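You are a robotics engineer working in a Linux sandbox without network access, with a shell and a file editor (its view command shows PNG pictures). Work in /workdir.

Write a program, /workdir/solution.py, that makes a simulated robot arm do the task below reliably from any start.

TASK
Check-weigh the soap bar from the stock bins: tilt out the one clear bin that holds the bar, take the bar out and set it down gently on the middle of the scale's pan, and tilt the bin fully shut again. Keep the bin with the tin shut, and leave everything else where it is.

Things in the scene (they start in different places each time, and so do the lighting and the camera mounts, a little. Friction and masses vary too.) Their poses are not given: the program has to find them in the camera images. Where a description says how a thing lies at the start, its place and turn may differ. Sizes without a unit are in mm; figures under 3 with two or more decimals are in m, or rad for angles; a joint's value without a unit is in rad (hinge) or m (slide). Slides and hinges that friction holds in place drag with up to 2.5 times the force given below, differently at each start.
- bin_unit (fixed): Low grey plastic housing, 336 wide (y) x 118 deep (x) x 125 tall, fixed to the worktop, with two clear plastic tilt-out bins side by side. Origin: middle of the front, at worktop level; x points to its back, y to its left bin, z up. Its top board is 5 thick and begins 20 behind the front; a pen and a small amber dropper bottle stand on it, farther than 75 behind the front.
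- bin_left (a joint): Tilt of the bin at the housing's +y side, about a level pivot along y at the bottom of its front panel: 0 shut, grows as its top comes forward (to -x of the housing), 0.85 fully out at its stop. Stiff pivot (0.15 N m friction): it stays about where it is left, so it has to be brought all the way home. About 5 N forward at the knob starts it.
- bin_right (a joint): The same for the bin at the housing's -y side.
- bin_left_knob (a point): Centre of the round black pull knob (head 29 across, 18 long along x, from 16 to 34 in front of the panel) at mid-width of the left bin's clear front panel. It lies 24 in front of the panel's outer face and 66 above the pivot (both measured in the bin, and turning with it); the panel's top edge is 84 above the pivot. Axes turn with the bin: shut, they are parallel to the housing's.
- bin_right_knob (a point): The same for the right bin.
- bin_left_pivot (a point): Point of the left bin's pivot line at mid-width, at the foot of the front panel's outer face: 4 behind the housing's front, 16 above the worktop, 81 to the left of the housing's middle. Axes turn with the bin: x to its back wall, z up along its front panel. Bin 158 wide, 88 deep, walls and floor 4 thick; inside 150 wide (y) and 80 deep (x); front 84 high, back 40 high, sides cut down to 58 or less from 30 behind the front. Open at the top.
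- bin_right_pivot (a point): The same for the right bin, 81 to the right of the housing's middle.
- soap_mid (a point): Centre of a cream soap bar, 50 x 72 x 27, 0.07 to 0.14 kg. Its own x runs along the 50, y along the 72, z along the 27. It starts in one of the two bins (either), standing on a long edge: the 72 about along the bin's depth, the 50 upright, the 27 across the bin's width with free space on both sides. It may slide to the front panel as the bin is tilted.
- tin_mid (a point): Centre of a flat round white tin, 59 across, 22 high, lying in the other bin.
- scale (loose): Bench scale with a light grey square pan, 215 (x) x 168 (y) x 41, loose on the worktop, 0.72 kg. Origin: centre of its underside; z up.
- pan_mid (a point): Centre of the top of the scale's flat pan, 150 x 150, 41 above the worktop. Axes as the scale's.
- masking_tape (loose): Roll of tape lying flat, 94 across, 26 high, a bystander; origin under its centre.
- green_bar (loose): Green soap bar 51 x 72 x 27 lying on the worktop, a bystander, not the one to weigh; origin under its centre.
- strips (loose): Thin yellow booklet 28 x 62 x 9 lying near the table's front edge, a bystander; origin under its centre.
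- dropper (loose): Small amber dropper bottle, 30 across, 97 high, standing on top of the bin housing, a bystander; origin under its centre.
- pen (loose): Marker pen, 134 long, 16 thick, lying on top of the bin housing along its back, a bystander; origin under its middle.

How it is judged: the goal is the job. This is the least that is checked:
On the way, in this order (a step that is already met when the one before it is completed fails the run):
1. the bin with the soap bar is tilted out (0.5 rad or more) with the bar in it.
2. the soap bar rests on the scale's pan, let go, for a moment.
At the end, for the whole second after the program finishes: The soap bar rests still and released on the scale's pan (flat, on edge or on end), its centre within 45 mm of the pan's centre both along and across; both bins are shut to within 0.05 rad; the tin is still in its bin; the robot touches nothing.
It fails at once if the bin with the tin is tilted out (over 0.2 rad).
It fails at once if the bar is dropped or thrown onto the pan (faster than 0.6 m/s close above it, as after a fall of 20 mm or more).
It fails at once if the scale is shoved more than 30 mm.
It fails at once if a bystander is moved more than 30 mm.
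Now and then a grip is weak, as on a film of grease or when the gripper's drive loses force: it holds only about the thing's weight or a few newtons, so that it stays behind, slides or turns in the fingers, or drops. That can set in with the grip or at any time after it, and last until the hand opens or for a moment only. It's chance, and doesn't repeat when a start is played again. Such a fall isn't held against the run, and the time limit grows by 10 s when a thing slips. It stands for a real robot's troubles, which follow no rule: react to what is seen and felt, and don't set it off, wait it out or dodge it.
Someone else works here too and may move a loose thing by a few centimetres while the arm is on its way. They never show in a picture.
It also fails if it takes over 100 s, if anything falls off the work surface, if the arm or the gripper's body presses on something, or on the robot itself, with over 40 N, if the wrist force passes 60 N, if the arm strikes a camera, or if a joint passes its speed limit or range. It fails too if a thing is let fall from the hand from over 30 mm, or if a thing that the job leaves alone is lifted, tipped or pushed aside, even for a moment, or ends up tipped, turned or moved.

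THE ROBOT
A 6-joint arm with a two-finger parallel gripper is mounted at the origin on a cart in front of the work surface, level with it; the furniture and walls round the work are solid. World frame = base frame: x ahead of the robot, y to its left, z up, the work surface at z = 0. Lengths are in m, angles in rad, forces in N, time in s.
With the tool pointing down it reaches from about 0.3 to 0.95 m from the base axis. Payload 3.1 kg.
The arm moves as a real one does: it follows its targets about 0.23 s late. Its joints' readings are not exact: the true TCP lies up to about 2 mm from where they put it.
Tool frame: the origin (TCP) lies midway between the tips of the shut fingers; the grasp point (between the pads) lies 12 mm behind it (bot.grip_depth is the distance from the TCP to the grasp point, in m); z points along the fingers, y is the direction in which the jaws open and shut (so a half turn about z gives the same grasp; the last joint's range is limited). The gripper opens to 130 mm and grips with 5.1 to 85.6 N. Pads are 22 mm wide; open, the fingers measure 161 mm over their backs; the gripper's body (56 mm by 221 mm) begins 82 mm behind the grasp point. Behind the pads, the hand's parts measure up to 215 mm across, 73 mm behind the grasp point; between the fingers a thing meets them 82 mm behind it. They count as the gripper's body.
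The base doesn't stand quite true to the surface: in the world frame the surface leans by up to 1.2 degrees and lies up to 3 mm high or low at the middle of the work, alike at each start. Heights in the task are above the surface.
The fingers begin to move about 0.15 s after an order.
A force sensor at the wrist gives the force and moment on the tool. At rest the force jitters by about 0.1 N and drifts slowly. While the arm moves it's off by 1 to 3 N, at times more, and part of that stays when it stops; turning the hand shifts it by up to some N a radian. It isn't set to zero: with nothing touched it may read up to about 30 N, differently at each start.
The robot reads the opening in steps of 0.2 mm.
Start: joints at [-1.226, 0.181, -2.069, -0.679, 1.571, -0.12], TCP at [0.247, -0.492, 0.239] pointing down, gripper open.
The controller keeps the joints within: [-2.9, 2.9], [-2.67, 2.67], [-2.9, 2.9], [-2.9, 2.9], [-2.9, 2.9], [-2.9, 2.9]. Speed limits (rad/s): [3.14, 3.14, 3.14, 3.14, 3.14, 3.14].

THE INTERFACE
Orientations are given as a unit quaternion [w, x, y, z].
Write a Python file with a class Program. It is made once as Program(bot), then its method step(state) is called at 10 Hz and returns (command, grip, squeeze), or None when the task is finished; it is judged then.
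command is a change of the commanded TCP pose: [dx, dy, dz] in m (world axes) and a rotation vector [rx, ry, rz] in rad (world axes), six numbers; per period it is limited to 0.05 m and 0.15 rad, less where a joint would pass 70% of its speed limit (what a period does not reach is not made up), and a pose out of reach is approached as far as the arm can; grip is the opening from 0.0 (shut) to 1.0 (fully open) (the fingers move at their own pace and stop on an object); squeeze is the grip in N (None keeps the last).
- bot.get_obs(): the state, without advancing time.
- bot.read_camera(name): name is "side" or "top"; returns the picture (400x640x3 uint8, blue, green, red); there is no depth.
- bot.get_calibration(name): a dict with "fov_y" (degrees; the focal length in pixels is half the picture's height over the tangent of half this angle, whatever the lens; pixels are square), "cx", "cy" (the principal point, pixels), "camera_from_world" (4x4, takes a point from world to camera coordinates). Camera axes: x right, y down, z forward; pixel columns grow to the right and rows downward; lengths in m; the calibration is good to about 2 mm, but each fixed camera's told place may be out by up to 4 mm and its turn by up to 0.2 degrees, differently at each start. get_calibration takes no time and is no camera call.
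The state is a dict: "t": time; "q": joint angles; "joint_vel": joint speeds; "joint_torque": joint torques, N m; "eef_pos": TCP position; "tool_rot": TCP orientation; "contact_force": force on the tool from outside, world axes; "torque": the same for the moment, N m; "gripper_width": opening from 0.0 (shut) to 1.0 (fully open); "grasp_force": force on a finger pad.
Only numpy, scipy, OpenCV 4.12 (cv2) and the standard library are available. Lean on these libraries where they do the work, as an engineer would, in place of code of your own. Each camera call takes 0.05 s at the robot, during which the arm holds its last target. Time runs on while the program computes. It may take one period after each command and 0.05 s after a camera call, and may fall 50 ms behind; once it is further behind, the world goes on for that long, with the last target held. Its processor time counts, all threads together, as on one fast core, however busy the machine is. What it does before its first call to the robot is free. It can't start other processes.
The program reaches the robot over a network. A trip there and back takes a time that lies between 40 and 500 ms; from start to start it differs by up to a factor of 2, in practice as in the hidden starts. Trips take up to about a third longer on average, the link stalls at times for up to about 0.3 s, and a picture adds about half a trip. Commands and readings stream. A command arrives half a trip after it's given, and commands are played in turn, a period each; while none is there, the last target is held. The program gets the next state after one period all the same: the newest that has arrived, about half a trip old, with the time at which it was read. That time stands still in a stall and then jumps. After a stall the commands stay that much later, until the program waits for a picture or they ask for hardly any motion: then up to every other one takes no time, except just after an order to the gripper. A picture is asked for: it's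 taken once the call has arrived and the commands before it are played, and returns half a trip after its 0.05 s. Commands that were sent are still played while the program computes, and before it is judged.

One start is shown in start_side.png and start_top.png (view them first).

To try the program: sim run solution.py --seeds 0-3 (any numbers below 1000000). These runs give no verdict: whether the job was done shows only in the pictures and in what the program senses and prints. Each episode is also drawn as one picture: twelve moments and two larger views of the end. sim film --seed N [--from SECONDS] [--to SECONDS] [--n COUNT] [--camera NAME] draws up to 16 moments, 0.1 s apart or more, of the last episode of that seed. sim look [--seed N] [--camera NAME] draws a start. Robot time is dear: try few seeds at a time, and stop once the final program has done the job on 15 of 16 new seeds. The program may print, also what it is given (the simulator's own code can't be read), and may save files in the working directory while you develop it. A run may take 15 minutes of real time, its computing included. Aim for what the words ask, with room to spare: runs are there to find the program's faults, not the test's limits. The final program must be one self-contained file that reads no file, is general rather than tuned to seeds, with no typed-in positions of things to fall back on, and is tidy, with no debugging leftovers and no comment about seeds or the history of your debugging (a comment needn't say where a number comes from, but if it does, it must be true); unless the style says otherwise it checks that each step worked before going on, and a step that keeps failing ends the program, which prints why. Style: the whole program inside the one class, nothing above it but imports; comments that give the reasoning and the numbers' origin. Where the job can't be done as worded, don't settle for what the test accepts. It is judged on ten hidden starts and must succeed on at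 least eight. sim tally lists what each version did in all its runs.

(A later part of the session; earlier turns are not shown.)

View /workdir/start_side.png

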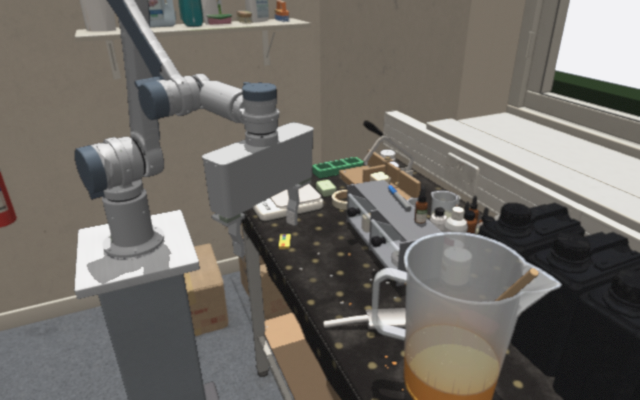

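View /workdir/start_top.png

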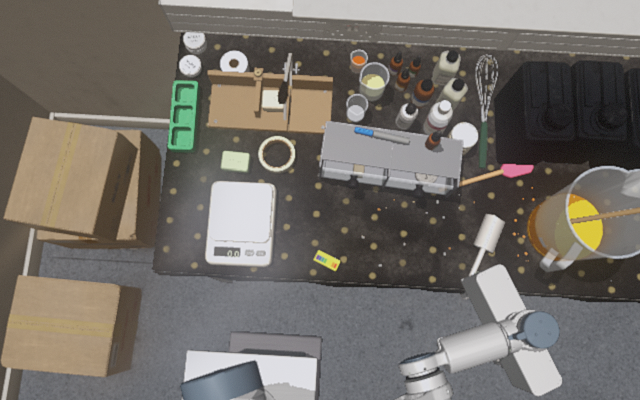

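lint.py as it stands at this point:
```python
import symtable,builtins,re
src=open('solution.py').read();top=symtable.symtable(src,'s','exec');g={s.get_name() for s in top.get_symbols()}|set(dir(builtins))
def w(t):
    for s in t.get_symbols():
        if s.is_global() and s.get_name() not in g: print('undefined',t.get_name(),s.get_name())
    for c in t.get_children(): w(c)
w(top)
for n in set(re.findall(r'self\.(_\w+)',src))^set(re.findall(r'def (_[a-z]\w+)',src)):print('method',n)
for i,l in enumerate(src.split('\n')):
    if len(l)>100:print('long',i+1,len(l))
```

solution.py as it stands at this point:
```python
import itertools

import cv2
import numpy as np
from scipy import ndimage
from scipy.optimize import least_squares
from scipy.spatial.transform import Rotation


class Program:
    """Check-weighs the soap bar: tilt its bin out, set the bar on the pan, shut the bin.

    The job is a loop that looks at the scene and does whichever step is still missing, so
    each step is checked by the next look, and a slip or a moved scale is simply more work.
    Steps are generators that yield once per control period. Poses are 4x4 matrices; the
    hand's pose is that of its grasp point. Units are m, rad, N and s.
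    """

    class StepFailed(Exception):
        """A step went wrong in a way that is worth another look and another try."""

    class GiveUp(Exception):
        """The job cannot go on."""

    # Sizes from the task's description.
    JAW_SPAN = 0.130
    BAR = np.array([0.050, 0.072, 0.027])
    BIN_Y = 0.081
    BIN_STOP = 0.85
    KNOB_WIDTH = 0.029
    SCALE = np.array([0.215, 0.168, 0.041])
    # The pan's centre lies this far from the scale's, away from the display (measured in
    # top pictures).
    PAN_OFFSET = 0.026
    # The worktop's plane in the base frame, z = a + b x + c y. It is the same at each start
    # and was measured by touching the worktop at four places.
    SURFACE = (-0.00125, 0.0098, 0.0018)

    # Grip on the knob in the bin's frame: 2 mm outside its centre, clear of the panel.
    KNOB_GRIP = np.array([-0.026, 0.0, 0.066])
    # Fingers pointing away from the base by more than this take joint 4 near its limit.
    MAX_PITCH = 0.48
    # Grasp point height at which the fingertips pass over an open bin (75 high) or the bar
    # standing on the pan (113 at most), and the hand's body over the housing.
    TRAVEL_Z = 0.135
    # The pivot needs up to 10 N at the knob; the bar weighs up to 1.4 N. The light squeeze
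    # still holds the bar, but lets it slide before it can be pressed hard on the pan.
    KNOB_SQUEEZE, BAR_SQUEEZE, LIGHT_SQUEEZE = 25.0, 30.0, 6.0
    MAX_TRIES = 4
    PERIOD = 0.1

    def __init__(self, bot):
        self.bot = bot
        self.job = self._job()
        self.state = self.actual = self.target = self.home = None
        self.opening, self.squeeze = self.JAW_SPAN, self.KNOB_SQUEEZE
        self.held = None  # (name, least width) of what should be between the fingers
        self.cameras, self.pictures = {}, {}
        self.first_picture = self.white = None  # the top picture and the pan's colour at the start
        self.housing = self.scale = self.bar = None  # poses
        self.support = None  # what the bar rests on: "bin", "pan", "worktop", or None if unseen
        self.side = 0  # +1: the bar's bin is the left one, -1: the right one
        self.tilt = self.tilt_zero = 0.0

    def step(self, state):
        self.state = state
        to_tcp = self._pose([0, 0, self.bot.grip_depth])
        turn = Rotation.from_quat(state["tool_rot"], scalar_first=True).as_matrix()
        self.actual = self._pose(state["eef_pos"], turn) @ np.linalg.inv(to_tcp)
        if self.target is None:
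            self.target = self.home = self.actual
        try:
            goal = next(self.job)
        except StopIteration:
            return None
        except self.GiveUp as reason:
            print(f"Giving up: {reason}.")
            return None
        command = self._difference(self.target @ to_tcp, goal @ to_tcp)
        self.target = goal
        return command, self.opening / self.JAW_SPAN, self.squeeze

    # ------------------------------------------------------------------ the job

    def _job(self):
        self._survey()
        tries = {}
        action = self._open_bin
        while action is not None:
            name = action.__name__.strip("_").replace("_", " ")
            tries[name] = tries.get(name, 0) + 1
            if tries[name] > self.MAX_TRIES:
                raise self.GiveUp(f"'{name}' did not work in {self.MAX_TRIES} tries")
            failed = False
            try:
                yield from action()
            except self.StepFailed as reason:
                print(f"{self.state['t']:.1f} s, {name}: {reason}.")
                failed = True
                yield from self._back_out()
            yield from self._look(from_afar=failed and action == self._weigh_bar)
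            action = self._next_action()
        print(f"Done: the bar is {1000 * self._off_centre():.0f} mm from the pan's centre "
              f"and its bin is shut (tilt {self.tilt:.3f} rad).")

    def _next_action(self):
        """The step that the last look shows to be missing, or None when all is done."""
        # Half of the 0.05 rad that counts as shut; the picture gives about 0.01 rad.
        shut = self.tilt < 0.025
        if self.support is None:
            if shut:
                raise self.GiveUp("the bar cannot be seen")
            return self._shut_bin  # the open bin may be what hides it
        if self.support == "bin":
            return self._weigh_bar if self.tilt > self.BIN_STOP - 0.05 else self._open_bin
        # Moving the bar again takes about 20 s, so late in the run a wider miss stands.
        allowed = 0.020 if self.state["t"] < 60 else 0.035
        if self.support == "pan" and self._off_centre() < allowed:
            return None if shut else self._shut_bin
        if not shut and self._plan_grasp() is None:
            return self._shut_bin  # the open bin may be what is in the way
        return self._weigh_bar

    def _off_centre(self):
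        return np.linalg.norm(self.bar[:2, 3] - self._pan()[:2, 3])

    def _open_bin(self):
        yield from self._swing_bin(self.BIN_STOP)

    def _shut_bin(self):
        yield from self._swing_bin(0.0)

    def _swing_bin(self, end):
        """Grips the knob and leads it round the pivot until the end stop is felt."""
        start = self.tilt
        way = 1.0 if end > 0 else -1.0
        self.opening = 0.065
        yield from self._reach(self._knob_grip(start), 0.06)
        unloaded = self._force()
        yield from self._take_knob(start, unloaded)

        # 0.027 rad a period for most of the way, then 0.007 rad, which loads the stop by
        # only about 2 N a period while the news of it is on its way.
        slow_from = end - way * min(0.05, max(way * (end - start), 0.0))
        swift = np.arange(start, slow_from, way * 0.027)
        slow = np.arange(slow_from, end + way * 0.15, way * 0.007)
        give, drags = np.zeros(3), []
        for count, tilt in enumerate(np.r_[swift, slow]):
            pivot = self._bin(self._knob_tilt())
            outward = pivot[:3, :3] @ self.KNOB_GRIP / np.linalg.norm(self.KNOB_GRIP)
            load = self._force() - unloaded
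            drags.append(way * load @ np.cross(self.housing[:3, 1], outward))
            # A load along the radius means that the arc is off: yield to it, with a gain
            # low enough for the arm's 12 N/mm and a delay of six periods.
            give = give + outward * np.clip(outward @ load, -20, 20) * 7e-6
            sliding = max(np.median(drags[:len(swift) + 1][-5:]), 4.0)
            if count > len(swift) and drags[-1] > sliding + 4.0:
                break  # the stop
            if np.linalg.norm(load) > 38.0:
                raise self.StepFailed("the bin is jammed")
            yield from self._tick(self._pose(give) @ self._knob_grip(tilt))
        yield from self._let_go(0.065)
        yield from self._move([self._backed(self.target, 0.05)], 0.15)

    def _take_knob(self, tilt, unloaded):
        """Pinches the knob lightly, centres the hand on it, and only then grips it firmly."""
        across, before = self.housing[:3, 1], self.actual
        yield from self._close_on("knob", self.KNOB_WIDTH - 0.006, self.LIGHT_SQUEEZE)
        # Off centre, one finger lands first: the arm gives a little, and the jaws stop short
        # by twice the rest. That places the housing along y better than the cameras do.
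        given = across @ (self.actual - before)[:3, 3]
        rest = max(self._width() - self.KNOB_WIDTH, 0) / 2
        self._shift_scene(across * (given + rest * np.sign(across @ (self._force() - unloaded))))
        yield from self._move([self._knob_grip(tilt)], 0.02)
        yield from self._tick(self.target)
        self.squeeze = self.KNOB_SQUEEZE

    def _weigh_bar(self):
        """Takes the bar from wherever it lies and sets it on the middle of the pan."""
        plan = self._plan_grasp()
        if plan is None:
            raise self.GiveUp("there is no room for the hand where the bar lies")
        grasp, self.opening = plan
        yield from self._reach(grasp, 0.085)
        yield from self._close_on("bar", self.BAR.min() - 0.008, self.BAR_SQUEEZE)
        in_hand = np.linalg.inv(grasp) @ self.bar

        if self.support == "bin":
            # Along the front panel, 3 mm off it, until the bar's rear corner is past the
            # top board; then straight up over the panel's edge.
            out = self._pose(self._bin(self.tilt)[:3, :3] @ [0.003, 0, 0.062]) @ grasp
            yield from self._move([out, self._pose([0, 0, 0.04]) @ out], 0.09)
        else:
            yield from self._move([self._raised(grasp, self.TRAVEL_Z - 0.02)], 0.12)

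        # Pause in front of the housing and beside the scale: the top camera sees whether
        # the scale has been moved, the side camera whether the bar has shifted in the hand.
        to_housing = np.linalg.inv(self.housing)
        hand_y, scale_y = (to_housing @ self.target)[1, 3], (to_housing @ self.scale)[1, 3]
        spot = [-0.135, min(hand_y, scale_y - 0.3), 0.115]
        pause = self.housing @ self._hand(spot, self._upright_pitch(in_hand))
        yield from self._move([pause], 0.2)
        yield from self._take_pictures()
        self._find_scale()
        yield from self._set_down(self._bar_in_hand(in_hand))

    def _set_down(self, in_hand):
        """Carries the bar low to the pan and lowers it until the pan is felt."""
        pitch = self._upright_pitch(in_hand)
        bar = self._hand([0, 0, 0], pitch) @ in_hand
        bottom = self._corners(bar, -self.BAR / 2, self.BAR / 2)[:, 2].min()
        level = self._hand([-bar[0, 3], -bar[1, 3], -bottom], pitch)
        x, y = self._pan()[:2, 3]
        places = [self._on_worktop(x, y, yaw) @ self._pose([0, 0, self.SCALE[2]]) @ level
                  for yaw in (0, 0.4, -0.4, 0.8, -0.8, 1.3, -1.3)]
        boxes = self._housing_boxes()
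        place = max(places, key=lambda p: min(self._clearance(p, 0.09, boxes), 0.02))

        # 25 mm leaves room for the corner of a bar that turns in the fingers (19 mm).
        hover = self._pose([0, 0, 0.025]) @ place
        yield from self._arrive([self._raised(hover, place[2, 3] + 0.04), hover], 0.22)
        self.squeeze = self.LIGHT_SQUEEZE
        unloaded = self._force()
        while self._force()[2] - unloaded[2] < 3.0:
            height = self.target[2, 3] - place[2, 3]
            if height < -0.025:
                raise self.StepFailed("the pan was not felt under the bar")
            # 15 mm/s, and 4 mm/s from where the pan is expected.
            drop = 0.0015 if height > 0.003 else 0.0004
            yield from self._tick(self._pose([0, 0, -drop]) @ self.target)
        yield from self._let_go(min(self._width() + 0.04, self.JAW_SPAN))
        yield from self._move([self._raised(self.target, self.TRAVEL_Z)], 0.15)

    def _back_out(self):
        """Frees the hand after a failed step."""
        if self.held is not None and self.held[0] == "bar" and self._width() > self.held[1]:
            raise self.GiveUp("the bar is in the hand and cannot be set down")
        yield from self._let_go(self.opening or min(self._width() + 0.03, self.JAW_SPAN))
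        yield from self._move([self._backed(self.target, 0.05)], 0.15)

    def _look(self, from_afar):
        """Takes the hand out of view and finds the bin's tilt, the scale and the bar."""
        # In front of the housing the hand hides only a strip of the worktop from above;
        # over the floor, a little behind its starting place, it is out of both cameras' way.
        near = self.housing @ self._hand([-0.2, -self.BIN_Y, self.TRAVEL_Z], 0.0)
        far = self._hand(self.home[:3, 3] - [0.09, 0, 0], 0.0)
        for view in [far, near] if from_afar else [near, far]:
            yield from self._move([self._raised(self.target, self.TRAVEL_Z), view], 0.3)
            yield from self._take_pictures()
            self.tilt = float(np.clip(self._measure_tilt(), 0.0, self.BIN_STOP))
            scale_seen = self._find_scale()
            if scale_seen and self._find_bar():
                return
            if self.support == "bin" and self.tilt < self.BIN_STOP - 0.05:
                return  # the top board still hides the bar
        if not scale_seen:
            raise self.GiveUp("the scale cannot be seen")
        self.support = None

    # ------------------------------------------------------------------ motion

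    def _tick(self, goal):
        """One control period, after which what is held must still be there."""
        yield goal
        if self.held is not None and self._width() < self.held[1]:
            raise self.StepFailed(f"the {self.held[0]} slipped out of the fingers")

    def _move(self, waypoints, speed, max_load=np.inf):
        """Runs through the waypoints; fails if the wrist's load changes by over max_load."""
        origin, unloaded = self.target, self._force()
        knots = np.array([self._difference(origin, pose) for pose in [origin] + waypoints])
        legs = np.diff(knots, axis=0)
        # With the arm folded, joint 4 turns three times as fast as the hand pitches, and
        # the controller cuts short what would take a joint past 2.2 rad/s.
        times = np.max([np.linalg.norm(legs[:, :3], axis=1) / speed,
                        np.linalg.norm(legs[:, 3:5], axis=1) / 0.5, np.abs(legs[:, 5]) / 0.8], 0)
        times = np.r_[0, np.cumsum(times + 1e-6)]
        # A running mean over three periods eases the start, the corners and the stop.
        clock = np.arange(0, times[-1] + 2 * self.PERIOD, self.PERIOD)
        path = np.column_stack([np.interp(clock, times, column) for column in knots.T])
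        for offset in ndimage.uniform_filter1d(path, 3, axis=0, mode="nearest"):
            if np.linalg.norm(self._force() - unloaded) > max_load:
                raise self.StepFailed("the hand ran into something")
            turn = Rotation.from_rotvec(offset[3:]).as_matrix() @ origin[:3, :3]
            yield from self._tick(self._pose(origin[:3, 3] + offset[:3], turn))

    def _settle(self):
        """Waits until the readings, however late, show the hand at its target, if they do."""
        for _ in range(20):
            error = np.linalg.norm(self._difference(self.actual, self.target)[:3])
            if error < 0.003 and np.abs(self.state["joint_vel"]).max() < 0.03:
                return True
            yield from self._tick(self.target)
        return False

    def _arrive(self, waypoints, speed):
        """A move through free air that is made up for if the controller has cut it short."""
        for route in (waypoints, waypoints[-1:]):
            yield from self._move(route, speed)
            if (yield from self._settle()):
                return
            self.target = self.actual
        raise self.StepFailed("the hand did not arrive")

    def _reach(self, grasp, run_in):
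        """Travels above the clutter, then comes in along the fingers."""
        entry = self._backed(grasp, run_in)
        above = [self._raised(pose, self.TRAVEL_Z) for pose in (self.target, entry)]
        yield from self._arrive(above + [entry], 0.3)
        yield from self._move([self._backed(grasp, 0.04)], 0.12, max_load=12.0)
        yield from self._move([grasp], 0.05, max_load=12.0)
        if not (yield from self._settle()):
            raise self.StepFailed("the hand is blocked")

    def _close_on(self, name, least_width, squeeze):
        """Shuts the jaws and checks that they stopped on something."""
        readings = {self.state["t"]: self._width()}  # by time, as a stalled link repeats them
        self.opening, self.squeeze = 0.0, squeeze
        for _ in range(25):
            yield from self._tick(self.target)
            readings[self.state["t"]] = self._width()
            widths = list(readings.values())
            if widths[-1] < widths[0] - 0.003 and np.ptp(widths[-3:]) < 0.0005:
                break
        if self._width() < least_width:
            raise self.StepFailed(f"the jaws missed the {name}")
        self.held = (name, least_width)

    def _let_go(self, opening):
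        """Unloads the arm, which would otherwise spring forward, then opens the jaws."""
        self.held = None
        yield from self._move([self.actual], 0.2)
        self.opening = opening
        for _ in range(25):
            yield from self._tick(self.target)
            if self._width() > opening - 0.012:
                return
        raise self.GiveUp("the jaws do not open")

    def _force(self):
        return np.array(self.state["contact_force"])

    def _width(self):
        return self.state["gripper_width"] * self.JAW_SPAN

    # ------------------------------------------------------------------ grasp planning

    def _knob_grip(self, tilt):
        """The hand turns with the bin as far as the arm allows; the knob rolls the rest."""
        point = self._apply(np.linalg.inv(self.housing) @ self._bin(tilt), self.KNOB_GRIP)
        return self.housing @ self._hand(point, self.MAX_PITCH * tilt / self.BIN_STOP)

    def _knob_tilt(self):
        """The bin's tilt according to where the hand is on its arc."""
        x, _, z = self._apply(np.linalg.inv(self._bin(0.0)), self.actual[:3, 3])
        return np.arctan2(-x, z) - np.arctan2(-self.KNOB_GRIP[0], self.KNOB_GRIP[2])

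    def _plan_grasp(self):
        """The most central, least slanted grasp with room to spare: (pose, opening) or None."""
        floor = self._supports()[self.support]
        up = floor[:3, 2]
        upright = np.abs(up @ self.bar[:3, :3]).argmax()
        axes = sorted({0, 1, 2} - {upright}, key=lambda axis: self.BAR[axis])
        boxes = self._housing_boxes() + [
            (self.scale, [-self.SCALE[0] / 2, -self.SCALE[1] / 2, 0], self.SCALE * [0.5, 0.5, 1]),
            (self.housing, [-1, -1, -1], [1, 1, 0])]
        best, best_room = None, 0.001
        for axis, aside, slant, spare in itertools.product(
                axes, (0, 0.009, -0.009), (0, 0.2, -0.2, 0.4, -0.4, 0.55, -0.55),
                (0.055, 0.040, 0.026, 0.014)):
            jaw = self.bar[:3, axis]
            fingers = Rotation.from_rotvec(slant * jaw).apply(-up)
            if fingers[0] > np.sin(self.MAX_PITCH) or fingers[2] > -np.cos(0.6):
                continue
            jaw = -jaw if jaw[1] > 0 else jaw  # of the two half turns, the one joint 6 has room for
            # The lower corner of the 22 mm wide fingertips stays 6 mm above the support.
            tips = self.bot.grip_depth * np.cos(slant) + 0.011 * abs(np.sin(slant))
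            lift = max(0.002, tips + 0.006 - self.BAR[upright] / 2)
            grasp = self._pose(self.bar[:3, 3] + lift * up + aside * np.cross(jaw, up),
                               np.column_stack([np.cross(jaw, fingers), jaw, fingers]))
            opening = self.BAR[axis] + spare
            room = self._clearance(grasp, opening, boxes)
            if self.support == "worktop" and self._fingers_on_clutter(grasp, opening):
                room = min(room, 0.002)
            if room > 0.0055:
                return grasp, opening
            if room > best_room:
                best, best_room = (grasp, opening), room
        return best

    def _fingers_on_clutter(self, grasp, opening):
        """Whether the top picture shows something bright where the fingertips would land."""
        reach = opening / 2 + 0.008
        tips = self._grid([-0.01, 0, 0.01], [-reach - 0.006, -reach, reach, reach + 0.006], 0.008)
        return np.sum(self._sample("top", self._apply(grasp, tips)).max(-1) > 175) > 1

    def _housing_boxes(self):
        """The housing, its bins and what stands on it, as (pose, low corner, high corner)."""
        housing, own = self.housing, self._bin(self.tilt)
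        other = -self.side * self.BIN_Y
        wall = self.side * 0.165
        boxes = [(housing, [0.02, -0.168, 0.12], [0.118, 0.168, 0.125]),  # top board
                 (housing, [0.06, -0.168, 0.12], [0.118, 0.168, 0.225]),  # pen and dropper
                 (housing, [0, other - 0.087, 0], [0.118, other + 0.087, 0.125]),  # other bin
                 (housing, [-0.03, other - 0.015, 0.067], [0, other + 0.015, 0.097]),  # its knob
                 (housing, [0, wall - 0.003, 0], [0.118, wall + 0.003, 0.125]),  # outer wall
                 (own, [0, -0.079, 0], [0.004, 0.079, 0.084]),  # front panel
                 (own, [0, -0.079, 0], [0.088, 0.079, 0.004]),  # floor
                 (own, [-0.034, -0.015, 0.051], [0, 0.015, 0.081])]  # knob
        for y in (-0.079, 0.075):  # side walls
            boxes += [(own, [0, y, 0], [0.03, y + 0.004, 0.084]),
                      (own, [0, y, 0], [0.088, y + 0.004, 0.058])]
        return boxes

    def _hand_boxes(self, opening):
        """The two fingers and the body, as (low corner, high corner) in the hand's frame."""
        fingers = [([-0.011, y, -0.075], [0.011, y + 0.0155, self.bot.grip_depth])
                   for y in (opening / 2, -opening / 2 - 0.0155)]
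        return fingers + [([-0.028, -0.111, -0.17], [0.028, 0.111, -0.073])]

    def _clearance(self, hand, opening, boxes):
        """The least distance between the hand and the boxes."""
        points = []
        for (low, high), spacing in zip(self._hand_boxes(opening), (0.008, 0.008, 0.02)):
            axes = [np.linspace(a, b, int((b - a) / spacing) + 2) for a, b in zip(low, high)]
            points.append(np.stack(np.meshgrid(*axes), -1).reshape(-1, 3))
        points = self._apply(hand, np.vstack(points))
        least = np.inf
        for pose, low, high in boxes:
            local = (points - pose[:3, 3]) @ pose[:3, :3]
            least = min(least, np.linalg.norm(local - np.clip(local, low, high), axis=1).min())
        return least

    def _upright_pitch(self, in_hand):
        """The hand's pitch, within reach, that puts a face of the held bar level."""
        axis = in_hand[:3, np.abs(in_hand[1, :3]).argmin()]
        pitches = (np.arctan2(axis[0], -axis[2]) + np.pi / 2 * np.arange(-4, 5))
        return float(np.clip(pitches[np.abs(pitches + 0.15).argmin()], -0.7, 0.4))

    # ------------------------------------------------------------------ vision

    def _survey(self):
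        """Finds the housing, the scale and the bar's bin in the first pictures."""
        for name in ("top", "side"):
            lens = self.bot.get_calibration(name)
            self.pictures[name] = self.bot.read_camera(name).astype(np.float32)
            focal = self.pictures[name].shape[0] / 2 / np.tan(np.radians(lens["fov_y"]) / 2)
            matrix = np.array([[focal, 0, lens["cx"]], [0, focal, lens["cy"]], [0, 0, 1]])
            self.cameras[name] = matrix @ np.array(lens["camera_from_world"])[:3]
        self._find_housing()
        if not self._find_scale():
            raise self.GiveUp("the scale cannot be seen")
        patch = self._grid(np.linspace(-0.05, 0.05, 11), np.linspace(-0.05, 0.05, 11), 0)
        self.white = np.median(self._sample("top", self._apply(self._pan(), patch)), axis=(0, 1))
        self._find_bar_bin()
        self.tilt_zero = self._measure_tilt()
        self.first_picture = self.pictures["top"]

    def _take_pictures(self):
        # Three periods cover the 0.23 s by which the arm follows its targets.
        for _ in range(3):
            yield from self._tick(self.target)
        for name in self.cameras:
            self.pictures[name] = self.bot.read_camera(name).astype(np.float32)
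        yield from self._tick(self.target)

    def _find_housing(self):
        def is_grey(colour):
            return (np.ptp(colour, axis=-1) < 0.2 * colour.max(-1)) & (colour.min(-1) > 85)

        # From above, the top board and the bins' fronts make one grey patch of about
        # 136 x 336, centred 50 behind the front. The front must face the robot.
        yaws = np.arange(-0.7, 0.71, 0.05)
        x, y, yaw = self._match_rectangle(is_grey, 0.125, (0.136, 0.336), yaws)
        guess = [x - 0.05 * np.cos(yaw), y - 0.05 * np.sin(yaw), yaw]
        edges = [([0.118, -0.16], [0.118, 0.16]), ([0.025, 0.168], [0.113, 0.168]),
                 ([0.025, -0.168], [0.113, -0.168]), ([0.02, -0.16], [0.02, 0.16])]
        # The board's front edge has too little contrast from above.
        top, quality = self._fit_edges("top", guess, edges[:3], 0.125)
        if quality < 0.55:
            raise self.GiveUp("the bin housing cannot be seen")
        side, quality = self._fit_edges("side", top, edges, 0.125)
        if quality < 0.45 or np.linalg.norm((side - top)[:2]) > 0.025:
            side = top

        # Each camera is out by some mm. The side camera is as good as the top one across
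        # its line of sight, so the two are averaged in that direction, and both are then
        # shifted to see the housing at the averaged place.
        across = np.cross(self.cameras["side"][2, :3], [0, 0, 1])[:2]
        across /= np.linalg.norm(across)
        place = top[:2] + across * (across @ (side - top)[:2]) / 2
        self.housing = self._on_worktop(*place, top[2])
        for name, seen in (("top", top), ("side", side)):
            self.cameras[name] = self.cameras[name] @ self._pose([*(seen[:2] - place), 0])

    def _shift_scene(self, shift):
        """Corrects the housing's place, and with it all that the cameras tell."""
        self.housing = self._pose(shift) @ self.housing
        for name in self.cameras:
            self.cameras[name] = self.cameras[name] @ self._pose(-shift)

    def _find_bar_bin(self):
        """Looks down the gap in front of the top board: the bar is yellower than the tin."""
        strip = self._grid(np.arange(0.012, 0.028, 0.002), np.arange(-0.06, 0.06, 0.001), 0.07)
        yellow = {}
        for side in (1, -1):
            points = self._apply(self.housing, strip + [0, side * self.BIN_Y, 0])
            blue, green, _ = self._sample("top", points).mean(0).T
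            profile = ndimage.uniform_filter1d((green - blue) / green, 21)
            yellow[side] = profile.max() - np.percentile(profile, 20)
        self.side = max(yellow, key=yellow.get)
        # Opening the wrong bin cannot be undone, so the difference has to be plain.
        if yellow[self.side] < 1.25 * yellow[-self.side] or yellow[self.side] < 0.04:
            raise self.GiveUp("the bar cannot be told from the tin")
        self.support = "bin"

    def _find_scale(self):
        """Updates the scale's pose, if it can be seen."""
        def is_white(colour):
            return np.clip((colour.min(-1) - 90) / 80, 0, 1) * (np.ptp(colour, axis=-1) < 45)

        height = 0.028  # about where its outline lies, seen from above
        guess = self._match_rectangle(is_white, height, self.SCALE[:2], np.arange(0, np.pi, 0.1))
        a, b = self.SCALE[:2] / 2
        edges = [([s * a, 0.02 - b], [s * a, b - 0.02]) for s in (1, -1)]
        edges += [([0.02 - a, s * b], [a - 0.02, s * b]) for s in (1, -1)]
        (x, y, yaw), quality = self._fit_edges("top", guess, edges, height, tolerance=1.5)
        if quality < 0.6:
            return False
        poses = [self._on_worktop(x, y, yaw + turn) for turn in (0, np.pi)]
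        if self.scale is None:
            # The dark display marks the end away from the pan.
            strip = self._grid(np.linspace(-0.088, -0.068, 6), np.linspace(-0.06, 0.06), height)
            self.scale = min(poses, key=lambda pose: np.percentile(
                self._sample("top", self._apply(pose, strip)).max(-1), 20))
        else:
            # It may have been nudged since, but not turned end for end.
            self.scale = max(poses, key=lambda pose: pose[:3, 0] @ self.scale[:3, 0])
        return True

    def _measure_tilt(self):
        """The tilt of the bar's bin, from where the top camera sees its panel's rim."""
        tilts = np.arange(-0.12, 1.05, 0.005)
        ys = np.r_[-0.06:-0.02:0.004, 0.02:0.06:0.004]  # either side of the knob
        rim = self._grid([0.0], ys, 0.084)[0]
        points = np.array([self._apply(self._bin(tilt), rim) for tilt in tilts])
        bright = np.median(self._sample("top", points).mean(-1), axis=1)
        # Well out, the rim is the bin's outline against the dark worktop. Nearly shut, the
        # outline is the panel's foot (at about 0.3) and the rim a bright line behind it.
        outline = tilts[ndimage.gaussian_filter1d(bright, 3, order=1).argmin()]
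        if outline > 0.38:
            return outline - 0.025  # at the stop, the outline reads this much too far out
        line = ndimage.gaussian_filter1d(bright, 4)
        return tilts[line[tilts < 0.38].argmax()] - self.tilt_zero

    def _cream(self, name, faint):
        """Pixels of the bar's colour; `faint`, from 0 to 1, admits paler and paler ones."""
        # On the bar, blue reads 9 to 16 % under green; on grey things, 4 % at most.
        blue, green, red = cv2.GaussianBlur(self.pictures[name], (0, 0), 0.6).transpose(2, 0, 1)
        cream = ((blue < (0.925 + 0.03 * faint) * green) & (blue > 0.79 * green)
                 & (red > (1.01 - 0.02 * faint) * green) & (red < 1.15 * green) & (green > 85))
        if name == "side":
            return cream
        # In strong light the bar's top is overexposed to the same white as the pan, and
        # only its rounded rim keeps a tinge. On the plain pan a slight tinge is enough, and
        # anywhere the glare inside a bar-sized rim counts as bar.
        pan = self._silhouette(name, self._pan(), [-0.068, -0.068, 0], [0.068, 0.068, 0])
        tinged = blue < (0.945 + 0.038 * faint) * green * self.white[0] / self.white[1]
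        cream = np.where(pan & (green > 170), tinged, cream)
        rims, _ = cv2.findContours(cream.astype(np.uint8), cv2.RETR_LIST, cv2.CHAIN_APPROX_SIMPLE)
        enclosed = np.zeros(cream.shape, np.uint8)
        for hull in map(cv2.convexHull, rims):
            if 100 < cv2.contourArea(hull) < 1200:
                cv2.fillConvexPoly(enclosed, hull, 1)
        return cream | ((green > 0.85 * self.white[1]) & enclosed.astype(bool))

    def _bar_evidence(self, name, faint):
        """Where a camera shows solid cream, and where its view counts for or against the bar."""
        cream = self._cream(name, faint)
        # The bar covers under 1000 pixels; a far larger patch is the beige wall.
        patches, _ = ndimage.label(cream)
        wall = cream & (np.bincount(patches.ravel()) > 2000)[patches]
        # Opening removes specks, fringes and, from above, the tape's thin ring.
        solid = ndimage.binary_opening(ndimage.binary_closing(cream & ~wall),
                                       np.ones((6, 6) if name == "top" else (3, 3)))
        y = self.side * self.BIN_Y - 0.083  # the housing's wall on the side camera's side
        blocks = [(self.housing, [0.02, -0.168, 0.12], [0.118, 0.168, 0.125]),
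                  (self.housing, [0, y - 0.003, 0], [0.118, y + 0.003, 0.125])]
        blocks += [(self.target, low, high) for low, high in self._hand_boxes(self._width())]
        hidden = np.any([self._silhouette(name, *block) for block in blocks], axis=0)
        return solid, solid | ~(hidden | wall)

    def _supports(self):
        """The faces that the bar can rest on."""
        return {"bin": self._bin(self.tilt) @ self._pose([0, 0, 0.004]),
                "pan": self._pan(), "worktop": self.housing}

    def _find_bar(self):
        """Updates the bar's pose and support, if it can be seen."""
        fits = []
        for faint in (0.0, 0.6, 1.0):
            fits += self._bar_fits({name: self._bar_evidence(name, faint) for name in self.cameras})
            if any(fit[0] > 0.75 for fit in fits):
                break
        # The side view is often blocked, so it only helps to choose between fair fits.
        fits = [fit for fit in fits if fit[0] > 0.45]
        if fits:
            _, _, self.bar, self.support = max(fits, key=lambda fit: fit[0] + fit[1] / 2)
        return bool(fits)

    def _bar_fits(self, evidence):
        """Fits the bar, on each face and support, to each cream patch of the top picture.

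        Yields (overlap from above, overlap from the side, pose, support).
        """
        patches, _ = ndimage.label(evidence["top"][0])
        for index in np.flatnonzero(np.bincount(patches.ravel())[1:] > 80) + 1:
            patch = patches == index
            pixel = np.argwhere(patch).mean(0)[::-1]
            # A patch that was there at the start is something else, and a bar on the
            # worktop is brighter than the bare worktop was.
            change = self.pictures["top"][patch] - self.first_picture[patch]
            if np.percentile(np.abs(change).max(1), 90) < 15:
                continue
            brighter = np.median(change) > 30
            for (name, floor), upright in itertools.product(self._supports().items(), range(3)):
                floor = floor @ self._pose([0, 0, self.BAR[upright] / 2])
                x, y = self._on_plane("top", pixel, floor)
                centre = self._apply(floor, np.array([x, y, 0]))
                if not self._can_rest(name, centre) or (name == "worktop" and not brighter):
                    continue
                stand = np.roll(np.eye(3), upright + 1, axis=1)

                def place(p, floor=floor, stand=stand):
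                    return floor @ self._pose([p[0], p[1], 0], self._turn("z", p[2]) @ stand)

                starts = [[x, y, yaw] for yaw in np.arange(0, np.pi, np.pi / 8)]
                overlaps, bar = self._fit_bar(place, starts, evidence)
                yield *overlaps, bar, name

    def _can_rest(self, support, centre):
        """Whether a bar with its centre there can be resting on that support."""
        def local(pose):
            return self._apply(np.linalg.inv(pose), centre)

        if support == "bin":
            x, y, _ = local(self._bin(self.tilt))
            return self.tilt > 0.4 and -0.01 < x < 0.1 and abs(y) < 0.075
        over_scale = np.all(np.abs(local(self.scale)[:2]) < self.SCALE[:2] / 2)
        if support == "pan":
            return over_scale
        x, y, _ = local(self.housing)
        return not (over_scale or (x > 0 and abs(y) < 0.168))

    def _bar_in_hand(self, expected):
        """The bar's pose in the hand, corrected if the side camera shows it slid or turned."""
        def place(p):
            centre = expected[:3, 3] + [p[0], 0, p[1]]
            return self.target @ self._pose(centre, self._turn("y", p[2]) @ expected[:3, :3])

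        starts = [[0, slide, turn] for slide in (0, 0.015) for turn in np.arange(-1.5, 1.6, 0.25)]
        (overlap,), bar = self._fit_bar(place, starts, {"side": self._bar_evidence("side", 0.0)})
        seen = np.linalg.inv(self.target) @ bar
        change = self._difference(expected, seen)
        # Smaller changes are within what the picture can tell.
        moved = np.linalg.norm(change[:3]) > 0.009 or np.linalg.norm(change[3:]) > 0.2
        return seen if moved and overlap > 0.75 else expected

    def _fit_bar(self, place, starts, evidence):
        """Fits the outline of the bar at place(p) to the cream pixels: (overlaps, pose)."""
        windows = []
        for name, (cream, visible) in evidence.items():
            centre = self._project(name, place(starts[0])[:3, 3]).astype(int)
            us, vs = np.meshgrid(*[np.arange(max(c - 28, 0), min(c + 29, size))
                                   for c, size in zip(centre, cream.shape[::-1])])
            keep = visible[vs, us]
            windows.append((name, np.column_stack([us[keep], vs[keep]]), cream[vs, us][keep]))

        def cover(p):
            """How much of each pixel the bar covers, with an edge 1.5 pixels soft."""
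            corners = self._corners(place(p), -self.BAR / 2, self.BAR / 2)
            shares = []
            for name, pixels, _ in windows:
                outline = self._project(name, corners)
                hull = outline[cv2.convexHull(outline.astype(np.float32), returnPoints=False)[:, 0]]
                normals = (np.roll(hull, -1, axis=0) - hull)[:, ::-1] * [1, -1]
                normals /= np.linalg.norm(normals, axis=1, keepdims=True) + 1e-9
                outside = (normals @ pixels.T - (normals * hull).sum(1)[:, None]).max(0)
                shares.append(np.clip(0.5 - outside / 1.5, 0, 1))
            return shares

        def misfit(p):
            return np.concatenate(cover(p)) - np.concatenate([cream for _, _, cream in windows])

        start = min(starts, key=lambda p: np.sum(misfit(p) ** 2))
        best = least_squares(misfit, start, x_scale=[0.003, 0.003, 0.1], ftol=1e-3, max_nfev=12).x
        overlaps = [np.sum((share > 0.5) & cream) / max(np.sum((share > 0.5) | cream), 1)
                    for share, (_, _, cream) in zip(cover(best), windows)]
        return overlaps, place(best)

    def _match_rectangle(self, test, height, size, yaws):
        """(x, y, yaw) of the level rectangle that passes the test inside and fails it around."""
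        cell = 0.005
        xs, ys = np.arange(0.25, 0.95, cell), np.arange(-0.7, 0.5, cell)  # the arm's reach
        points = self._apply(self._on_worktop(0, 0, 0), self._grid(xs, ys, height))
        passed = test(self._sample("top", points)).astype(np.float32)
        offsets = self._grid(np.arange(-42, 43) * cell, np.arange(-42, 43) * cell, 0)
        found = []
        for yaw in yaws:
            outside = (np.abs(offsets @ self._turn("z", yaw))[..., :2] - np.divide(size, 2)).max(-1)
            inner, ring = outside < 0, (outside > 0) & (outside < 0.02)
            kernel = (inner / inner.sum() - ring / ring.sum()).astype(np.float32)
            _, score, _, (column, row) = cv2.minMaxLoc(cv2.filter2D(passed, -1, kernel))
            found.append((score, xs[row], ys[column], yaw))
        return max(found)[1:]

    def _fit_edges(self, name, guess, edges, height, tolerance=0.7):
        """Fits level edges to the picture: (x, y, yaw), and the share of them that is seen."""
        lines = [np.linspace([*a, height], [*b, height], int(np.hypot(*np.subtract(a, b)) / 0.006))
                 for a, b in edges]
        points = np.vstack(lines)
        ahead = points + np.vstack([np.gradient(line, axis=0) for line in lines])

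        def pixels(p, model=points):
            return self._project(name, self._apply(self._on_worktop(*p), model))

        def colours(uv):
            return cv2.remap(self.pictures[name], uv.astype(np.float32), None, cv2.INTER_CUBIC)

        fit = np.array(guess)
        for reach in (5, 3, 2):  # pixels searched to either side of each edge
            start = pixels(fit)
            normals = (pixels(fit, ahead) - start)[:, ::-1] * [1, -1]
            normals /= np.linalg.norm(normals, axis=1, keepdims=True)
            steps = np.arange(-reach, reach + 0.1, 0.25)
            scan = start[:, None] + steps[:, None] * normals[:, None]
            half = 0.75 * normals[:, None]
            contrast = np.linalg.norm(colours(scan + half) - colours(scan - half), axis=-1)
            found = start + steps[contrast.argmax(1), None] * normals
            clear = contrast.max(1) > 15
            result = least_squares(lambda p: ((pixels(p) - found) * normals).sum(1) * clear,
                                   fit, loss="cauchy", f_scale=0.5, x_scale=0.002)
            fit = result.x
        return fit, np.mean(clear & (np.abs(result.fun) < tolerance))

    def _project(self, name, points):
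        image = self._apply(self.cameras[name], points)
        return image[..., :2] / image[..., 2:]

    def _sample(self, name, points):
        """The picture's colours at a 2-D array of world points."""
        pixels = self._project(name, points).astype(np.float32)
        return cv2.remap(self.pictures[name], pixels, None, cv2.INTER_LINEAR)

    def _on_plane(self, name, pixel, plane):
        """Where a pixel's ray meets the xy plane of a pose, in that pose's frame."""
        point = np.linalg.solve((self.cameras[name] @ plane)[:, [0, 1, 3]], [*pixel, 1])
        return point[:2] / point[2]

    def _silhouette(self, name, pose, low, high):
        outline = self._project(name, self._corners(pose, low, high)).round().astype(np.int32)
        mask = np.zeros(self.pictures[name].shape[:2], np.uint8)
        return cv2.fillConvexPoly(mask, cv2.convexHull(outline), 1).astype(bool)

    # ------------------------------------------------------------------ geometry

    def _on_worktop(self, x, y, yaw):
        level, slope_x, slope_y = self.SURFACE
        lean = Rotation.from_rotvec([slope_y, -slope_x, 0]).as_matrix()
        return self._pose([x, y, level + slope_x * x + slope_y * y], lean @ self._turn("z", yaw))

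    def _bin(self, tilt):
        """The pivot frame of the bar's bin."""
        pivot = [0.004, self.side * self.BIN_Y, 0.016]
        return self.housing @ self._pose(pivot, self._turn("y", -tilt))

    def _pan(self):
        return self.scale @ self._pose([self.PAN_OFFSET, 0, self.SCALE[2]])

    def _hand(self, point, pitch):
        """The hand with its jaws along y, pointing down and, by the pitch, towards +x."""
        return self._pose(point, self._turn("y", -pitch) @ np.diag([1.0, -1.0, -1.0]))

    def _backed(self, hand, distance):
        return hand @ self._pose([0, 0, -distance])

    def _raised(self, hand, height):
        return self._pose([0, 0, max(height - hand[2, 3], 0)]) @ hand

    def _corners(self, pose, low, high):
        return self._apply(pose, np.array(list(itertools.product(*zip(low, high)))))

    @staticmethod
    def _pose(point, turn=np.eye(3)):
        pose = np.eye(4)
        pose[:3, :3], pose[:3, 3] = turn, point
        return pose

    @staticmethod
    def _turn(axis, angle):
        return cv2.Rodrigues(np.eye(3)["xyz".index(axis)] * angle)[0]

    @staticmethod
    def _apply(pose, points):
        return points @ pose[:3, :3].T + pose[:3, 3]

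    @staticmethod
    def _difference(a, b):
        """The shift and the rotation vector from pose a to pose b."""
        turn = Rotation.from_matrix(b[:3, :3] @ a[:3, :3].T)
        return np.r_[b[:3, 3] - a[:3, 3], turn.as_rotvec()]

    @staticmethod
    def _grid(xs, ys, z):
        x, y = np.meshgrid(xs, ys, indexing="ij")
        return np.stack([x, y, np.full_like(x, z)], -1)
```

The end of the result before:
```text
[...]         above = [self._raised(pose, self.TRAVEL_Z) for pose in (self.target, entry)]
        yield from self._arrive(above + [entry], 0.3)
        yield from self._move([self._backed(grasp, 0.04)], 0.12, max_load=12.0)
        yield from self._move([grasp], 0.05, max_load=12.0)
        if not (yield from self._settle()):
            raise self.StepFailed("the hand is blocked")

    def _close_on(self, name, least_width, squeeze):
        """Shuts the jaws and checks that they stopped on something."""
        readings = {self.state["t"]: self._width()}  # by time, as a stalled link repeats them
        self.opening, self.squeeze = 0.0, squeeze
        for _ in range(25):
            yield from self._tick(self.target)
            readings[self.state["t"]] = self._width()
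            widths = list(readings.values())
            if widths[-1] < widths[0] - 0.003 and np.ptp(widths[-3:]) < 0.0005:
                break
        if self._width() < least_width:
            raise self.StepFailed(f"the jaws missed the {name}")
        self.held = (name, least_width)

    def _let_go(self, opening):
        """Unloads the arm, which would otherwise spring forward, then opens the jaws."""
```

```bash
cd /workdir; python3 - <<'E'
s=open('solution.py').read()
a=s.index("        # 25 mm leaves room");b=s.index("        yield from self._let_go(min(self._width() + 0.04")
s=s[:a]+'''        # 40 mm leaves room for a bar that has turned (19 mm) and slid in the fingers.
        yield from self._arrive([self._pose([0, 0, 0.04]) @ place], 0.22)
        self.squeeze = self.LIGHT_SQUEEZE
        unloaded = self._force()
        # The moving sensor is off by up to 3 N, so a touch felt well above where the pan
        # is expected has to be firmer to count.
        while (self._force() - unloaded)[2] < (3.0 if (self.actual - place)[2, 3] < 0.006 else 6.0):
            height = (self.target - place)[2, 3]
            if height < -0.025:
                raise self.StepFailed("the pan was not felt under the bar")
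            speed = np.interp(height, [0.001, 0.004, 0.025], [0.004, 0.012, 0.03])
            yield from self._tick(self._pose([0, 0, -speed * self.PERIOD]) @ self.target)
'''+s[b:]
open('solution.py','w').write(s)
E
python3 lint.py; sim run solution.py --seeds 100-103
```

```text
seed 100: ran (47.61 s, 0.37 s of it while the program computed)
  peaks (forces smoothed over 0.04 s; joint_speed as a share of its limit): {'wrist_N': 17.44, 'joint_speed': 0.27}
  printed:
    Done: the bar is 3 mm from the pan's centre and its bin is shut (tilt 0.000 rad).
seed 101: ran (50.42 s, 0.22 s of it while the program computed)
  peaks (forces smoothed over 0.04 s; joint_speed as a share of its limit): {'wrist_N': 24.34, 'joint_speed': 0.23}
  printed:
    Done: the bar is 0 mm from the pan's centre and its bin is shut (tilt 0.000 rad).
seed 102: ran (51.53 s, 0.39 s of it while the program computed)
  peaks (forces smoothed over 0.04 s; joint_speed as a share of its limit): {'wrist_N': 23.87, 'joint_speed': 0.26}
  printed:
    Done: the bar is 4 mm from the pan's centre and its bin is shut (tilt 0.000 rad).
seed 103: ran (51.42 s, 0.18 s of it while the program computed)
  peaks (forces smoothed over 0.04 s; joint_speed as a share of its limit): {'wrist_N': 23.83, 'joint_speed': 0.41}
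  printed:
    Done: the bar is 1 mm from the pan's centre and its bin is shut (tilt 0.005 rad).
seed 100 drawn, picture: /workdir/pics/film_48_100.png
seed 101 drawn, picture: /workdir/pics/film_48_101.png
seed 102 drawn, picture: /workdir/pics/film_48_102.png
seed 103 drawn, picture: /workdir/pics/film_48_103.png
4 run
```

View /workdir/pics/film_48_103.png

```bash
cd /workdir; sim run solution.py --seeds 104-109
```

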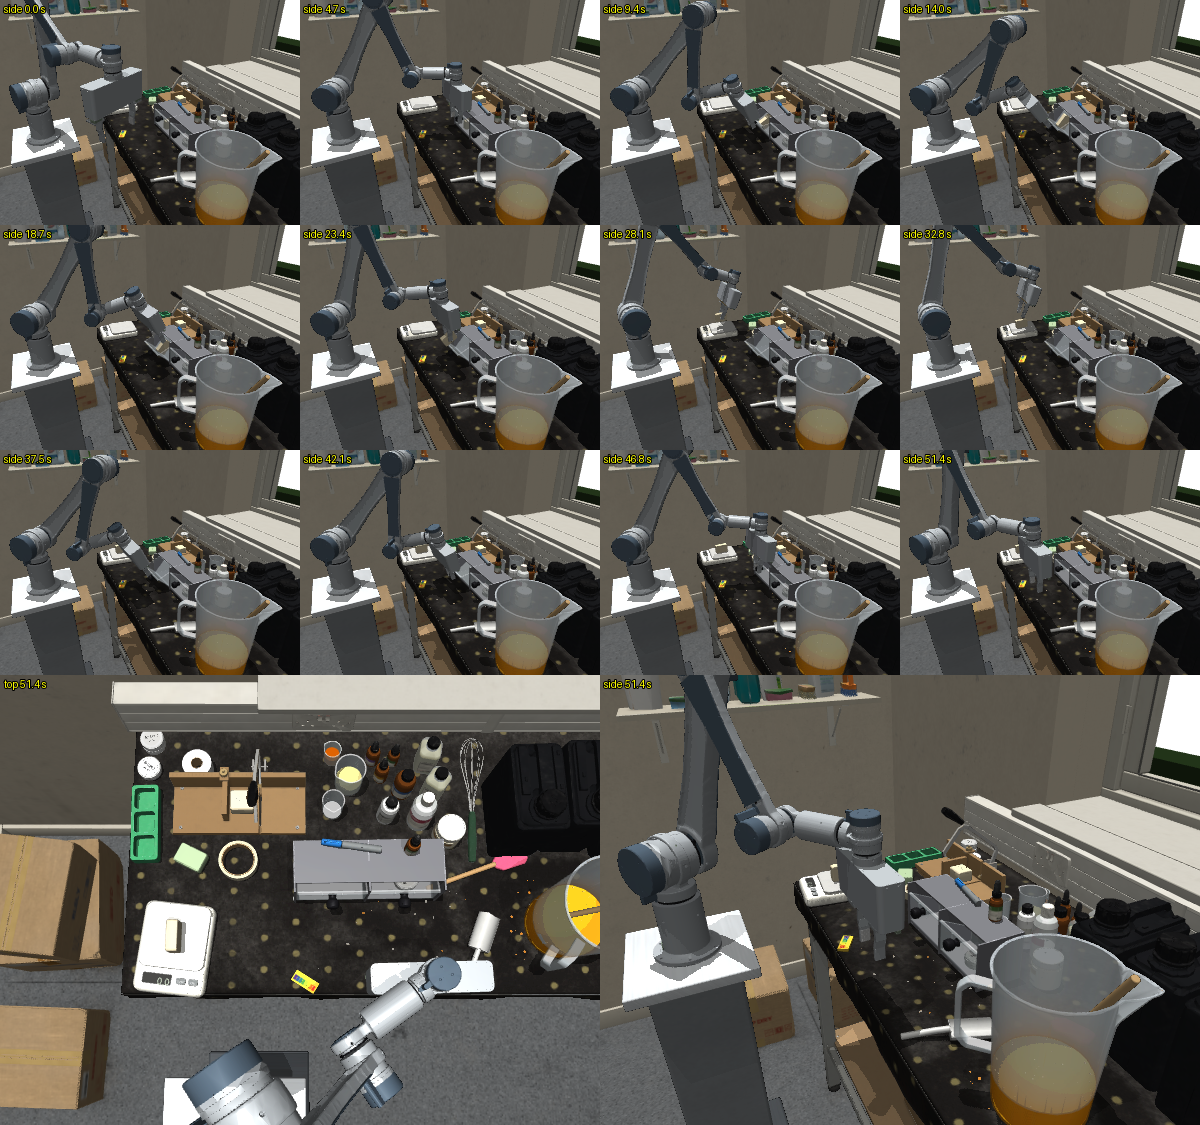

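```text
seed 104: ran (48.08 s, 0.28 s of it while the program computed)
  peaks (forces smoothed over 0.04 s; joint_speed as a share of its limit): {'wrist_N': 29.55, 'joint_speed': 0.39}
  printed:
    Done: the bar is 5 mm from the pan's centre and its bin is shut (tilt 0.010 rad).
seed 105: ran (51.49 s, 0.33 s of it while the program computed)
  peaks (forces smoothed over 0.04 s; joint_speed as a share of its limit): {'wrist_N': 22.99, 'joint_speed': 0.27}
  printed:
    Done: the bar is 2 mm from the pan's centre and its bin is shut (tilt 0.000 rad).
seed 106: ran (52.89 s, 0.26 s of it while the program computed)
  peaks (forces smoothed over 0.04 s; joint_speed as a share of its limit): {'wrist_N': 20.66, 'joint_speed': 0.37}
  printed:
    Done: the bar is 4 mm from the pan's centre and its bin is shut (tilt 0.000 rad).
seed 107: ran (49.98 s, 0.38 s of it while the program computed)
  peaks (forces smoothed over 0.04 s; joint_speed as a share of its limit): {'wrist_N': 20.61, 'joint_speed': 0.24}
  printed:
    Done: the bar is 1 mm from the pan's centre and its bin is shut (tilt 0.000 rad).
seed 108: ran (47.83 s, 0.24 s of it while the program computed)
  peaks (forces smoothed over 0.04 s; joint_speed as a share of its limit): {'wrist_N': 20.85, 'joint_speed': 0.26}
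  printed:
    Done: the bar is 1 mm from the pan's centre and its bin is shut (tilt 0.000 rad).
seed 109: ran (51.94 s, 0.28 s of it while the program computed)
  peaks (forces smoothed over 0.04 s; joint_speed as a share of its limit): {'wrist_N': 21.12, 'joint_speed': 0.41}
  printed:
    Done: the bar is 3 mm from the pan's centre and its bin is shut (tilt 0.000 rad).
seed 104 drawn, picture: /workdir/pics/film_54_104.png
seed 105 drawn, picture: /workdir/pics/film_54_105.png
seed 106 drawn, picture: /workdir/pics/film_54_106.png
seed 107 drawn, picture: /workdir/pics/film_54_107.png
seed 108 drawn, picture: /workdir/pics/film_54_108.png
seed 109 drawn, picture: /workdir/pics/film_54_109.png
6 run
```

```bash
cd /workdir; sim run solution.py --seeds 110-115; rm -f pics/look_*; for s in $(seq 100 115); do sim look --seed $s --camera top; done > looks.txt; python3 - <<'E'
import cv2,glob,numpy as np
L=[l.split()[-1] for l in open('looks.txt')];T=[]
for s,l in zip(range(100,116),L):
    e=cv2.imread(glob.glob('pics/film_*_%d.png'%s)[0])[675:,:600][130:330,110:480]
    a=cv2.imread(l);a=cv2.resize(a[90:300,130:520],(370,200))
    cv2.putText(e,str(s),(2,14),0,.5,(0,255,0));T.append(np.vstack([a,e]))
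for k in(0,1):cv2.imwrite('e%d.png'%k,cv2.resize(np.vstack([np.hstack(T[i:i+4]) for i in(8*k,8*k+4)]),None,fx=1.3,fy=1.3,interpolation=2))
E
sim tally | tail -8
```

View /workdir/e0.png

View /workdir/e1.png

```text
seed 110: ran (49.92 s, 0.3 s of it while the program computed)
  peaks (forces smoothed over 0.04 s; joint_speed as a share of its limit): {'wrist_N': 19.95, 'joint_speed': 0.39}
  printed:
    Done: the bar is 2 mm from the pan's centre and its bin is shut (tilt 0.000 rad).
seed 111: ran (52.42 s, 0.31 s of it while the program computed)
  peaks (forces smoothed over 0.04 s; joint_speed as a share of its limit): {'wrist_N': 23.85, 'joint_speed': 0.41}
  printed:
    Done: the bar is 2 mm from the pan's centre and its bin is shut (tilt 0.000 rad).
seed 112: ran (49.27 s, 0.24 s of it while the program computed)
  peaks (forces smoothed over 0.04 s; joint_speed as a share of its limit): {'wrist_N': 33.27, 'joint_speed': 0.41}
  printed:
    Done: the bar is 2 mm from the pan's centre and its bin is shut (tilt 0.000 rad).
seed 113: ran (51.7 s, 0.33 s of it while the program computed)
  peaks (forces smoothed over 0.04 s; joint_speed as a share of its limit): {'wrist_N': 21.66, 'joint_speed': 0.23}
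  printed:
    Done: the bar is 0 mm from the pan's centre and its bin is shut (tilt 0.000 rad).
seed 114: ran (1.86 s)
  peaks (forces smoothed over 0.04 s; joint_speed as a share of its limit): {'wrist_N': 0.02, 'joint_speed': 0.0}
  printed:
    Giving up: the bin housing cannot be seen.
seed 115: ran (47.52 s, 0.52 s of it while the program computed)
  peaks (forces smoothed over 0.04 s; joint_speed as a share of its limit): {'wrist_N': 18.31, 'joint_speed': 0.24}
  printed:
    Done: the bar is 3 mm from the pan's centre and its bin is shut (tilt 0.000 rad).
seed 110 drawn, picture: /workdir/pics/film_60_110.png
seed 111 drawn, picture: /workdir/pics/film_60_111.png
seed 112 drawn, picture: /workdir/pics/film_60_112.png
seed 113 drawn, picture: /workdir/pics/film_60_113.png
seed 115 drawn, picture: /workdir/pics/film_60_115.png
6 run
version 5, inj_a.py: 1 runs, on seeds 8; peak wrist force 24 N, highest fall 3 mm, largest shift of a thing to be left alone 0 mm
version 6, inj_b.py: 1 runs, on seeds 10; peak wrist force 30 N, highest fall 36 mm, largest shift of a thing to be left alone 2 mm
version 7, inj_c.py: 1 runs, on seeds 11; peak wrist force 24 N, highest fall 59 mm, largest shift of a thing to be left alone 0 mm
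version 8, inj_d.py: 2 runs, on seeds 12; peak wrist force 26 N, highest fall 37 mm, largest shift of a thing to be left alone 1 mm
version 9, inj_e.py: 1 runs, on seeds 13; peak wrist force 35 N, highest fall 8 mm, largest shift of a thing to be left alone 0 mm
version 10, inj_f.py: 1 runs, on seeds 14; peak wrist force 28 N, highest fall 25 mm, largest shift of a thing to be left alone 0 mm
version 11, inj_g.py: 1 runs, on seeds 15; peak wrist force 29 N, highest fall 0 mm, largest shift of a thing to be left alone 0 mm
version 12, solution.py as it stands: 16 runs, on seeds 100-115; peak wrist force 33 N, highest fall 0 mm, largest shift of a thing to be left alone 0 mm
Traceback (most recent call last):
  File "<stdin>", line 4, in <module>
IndexError: list index out of range
```

```text
The path /workdir/e0.png does not exist. Please provide a valid path.
```

```text
The path /workdir/e1.png does not exist. Please provide a valid path.
```

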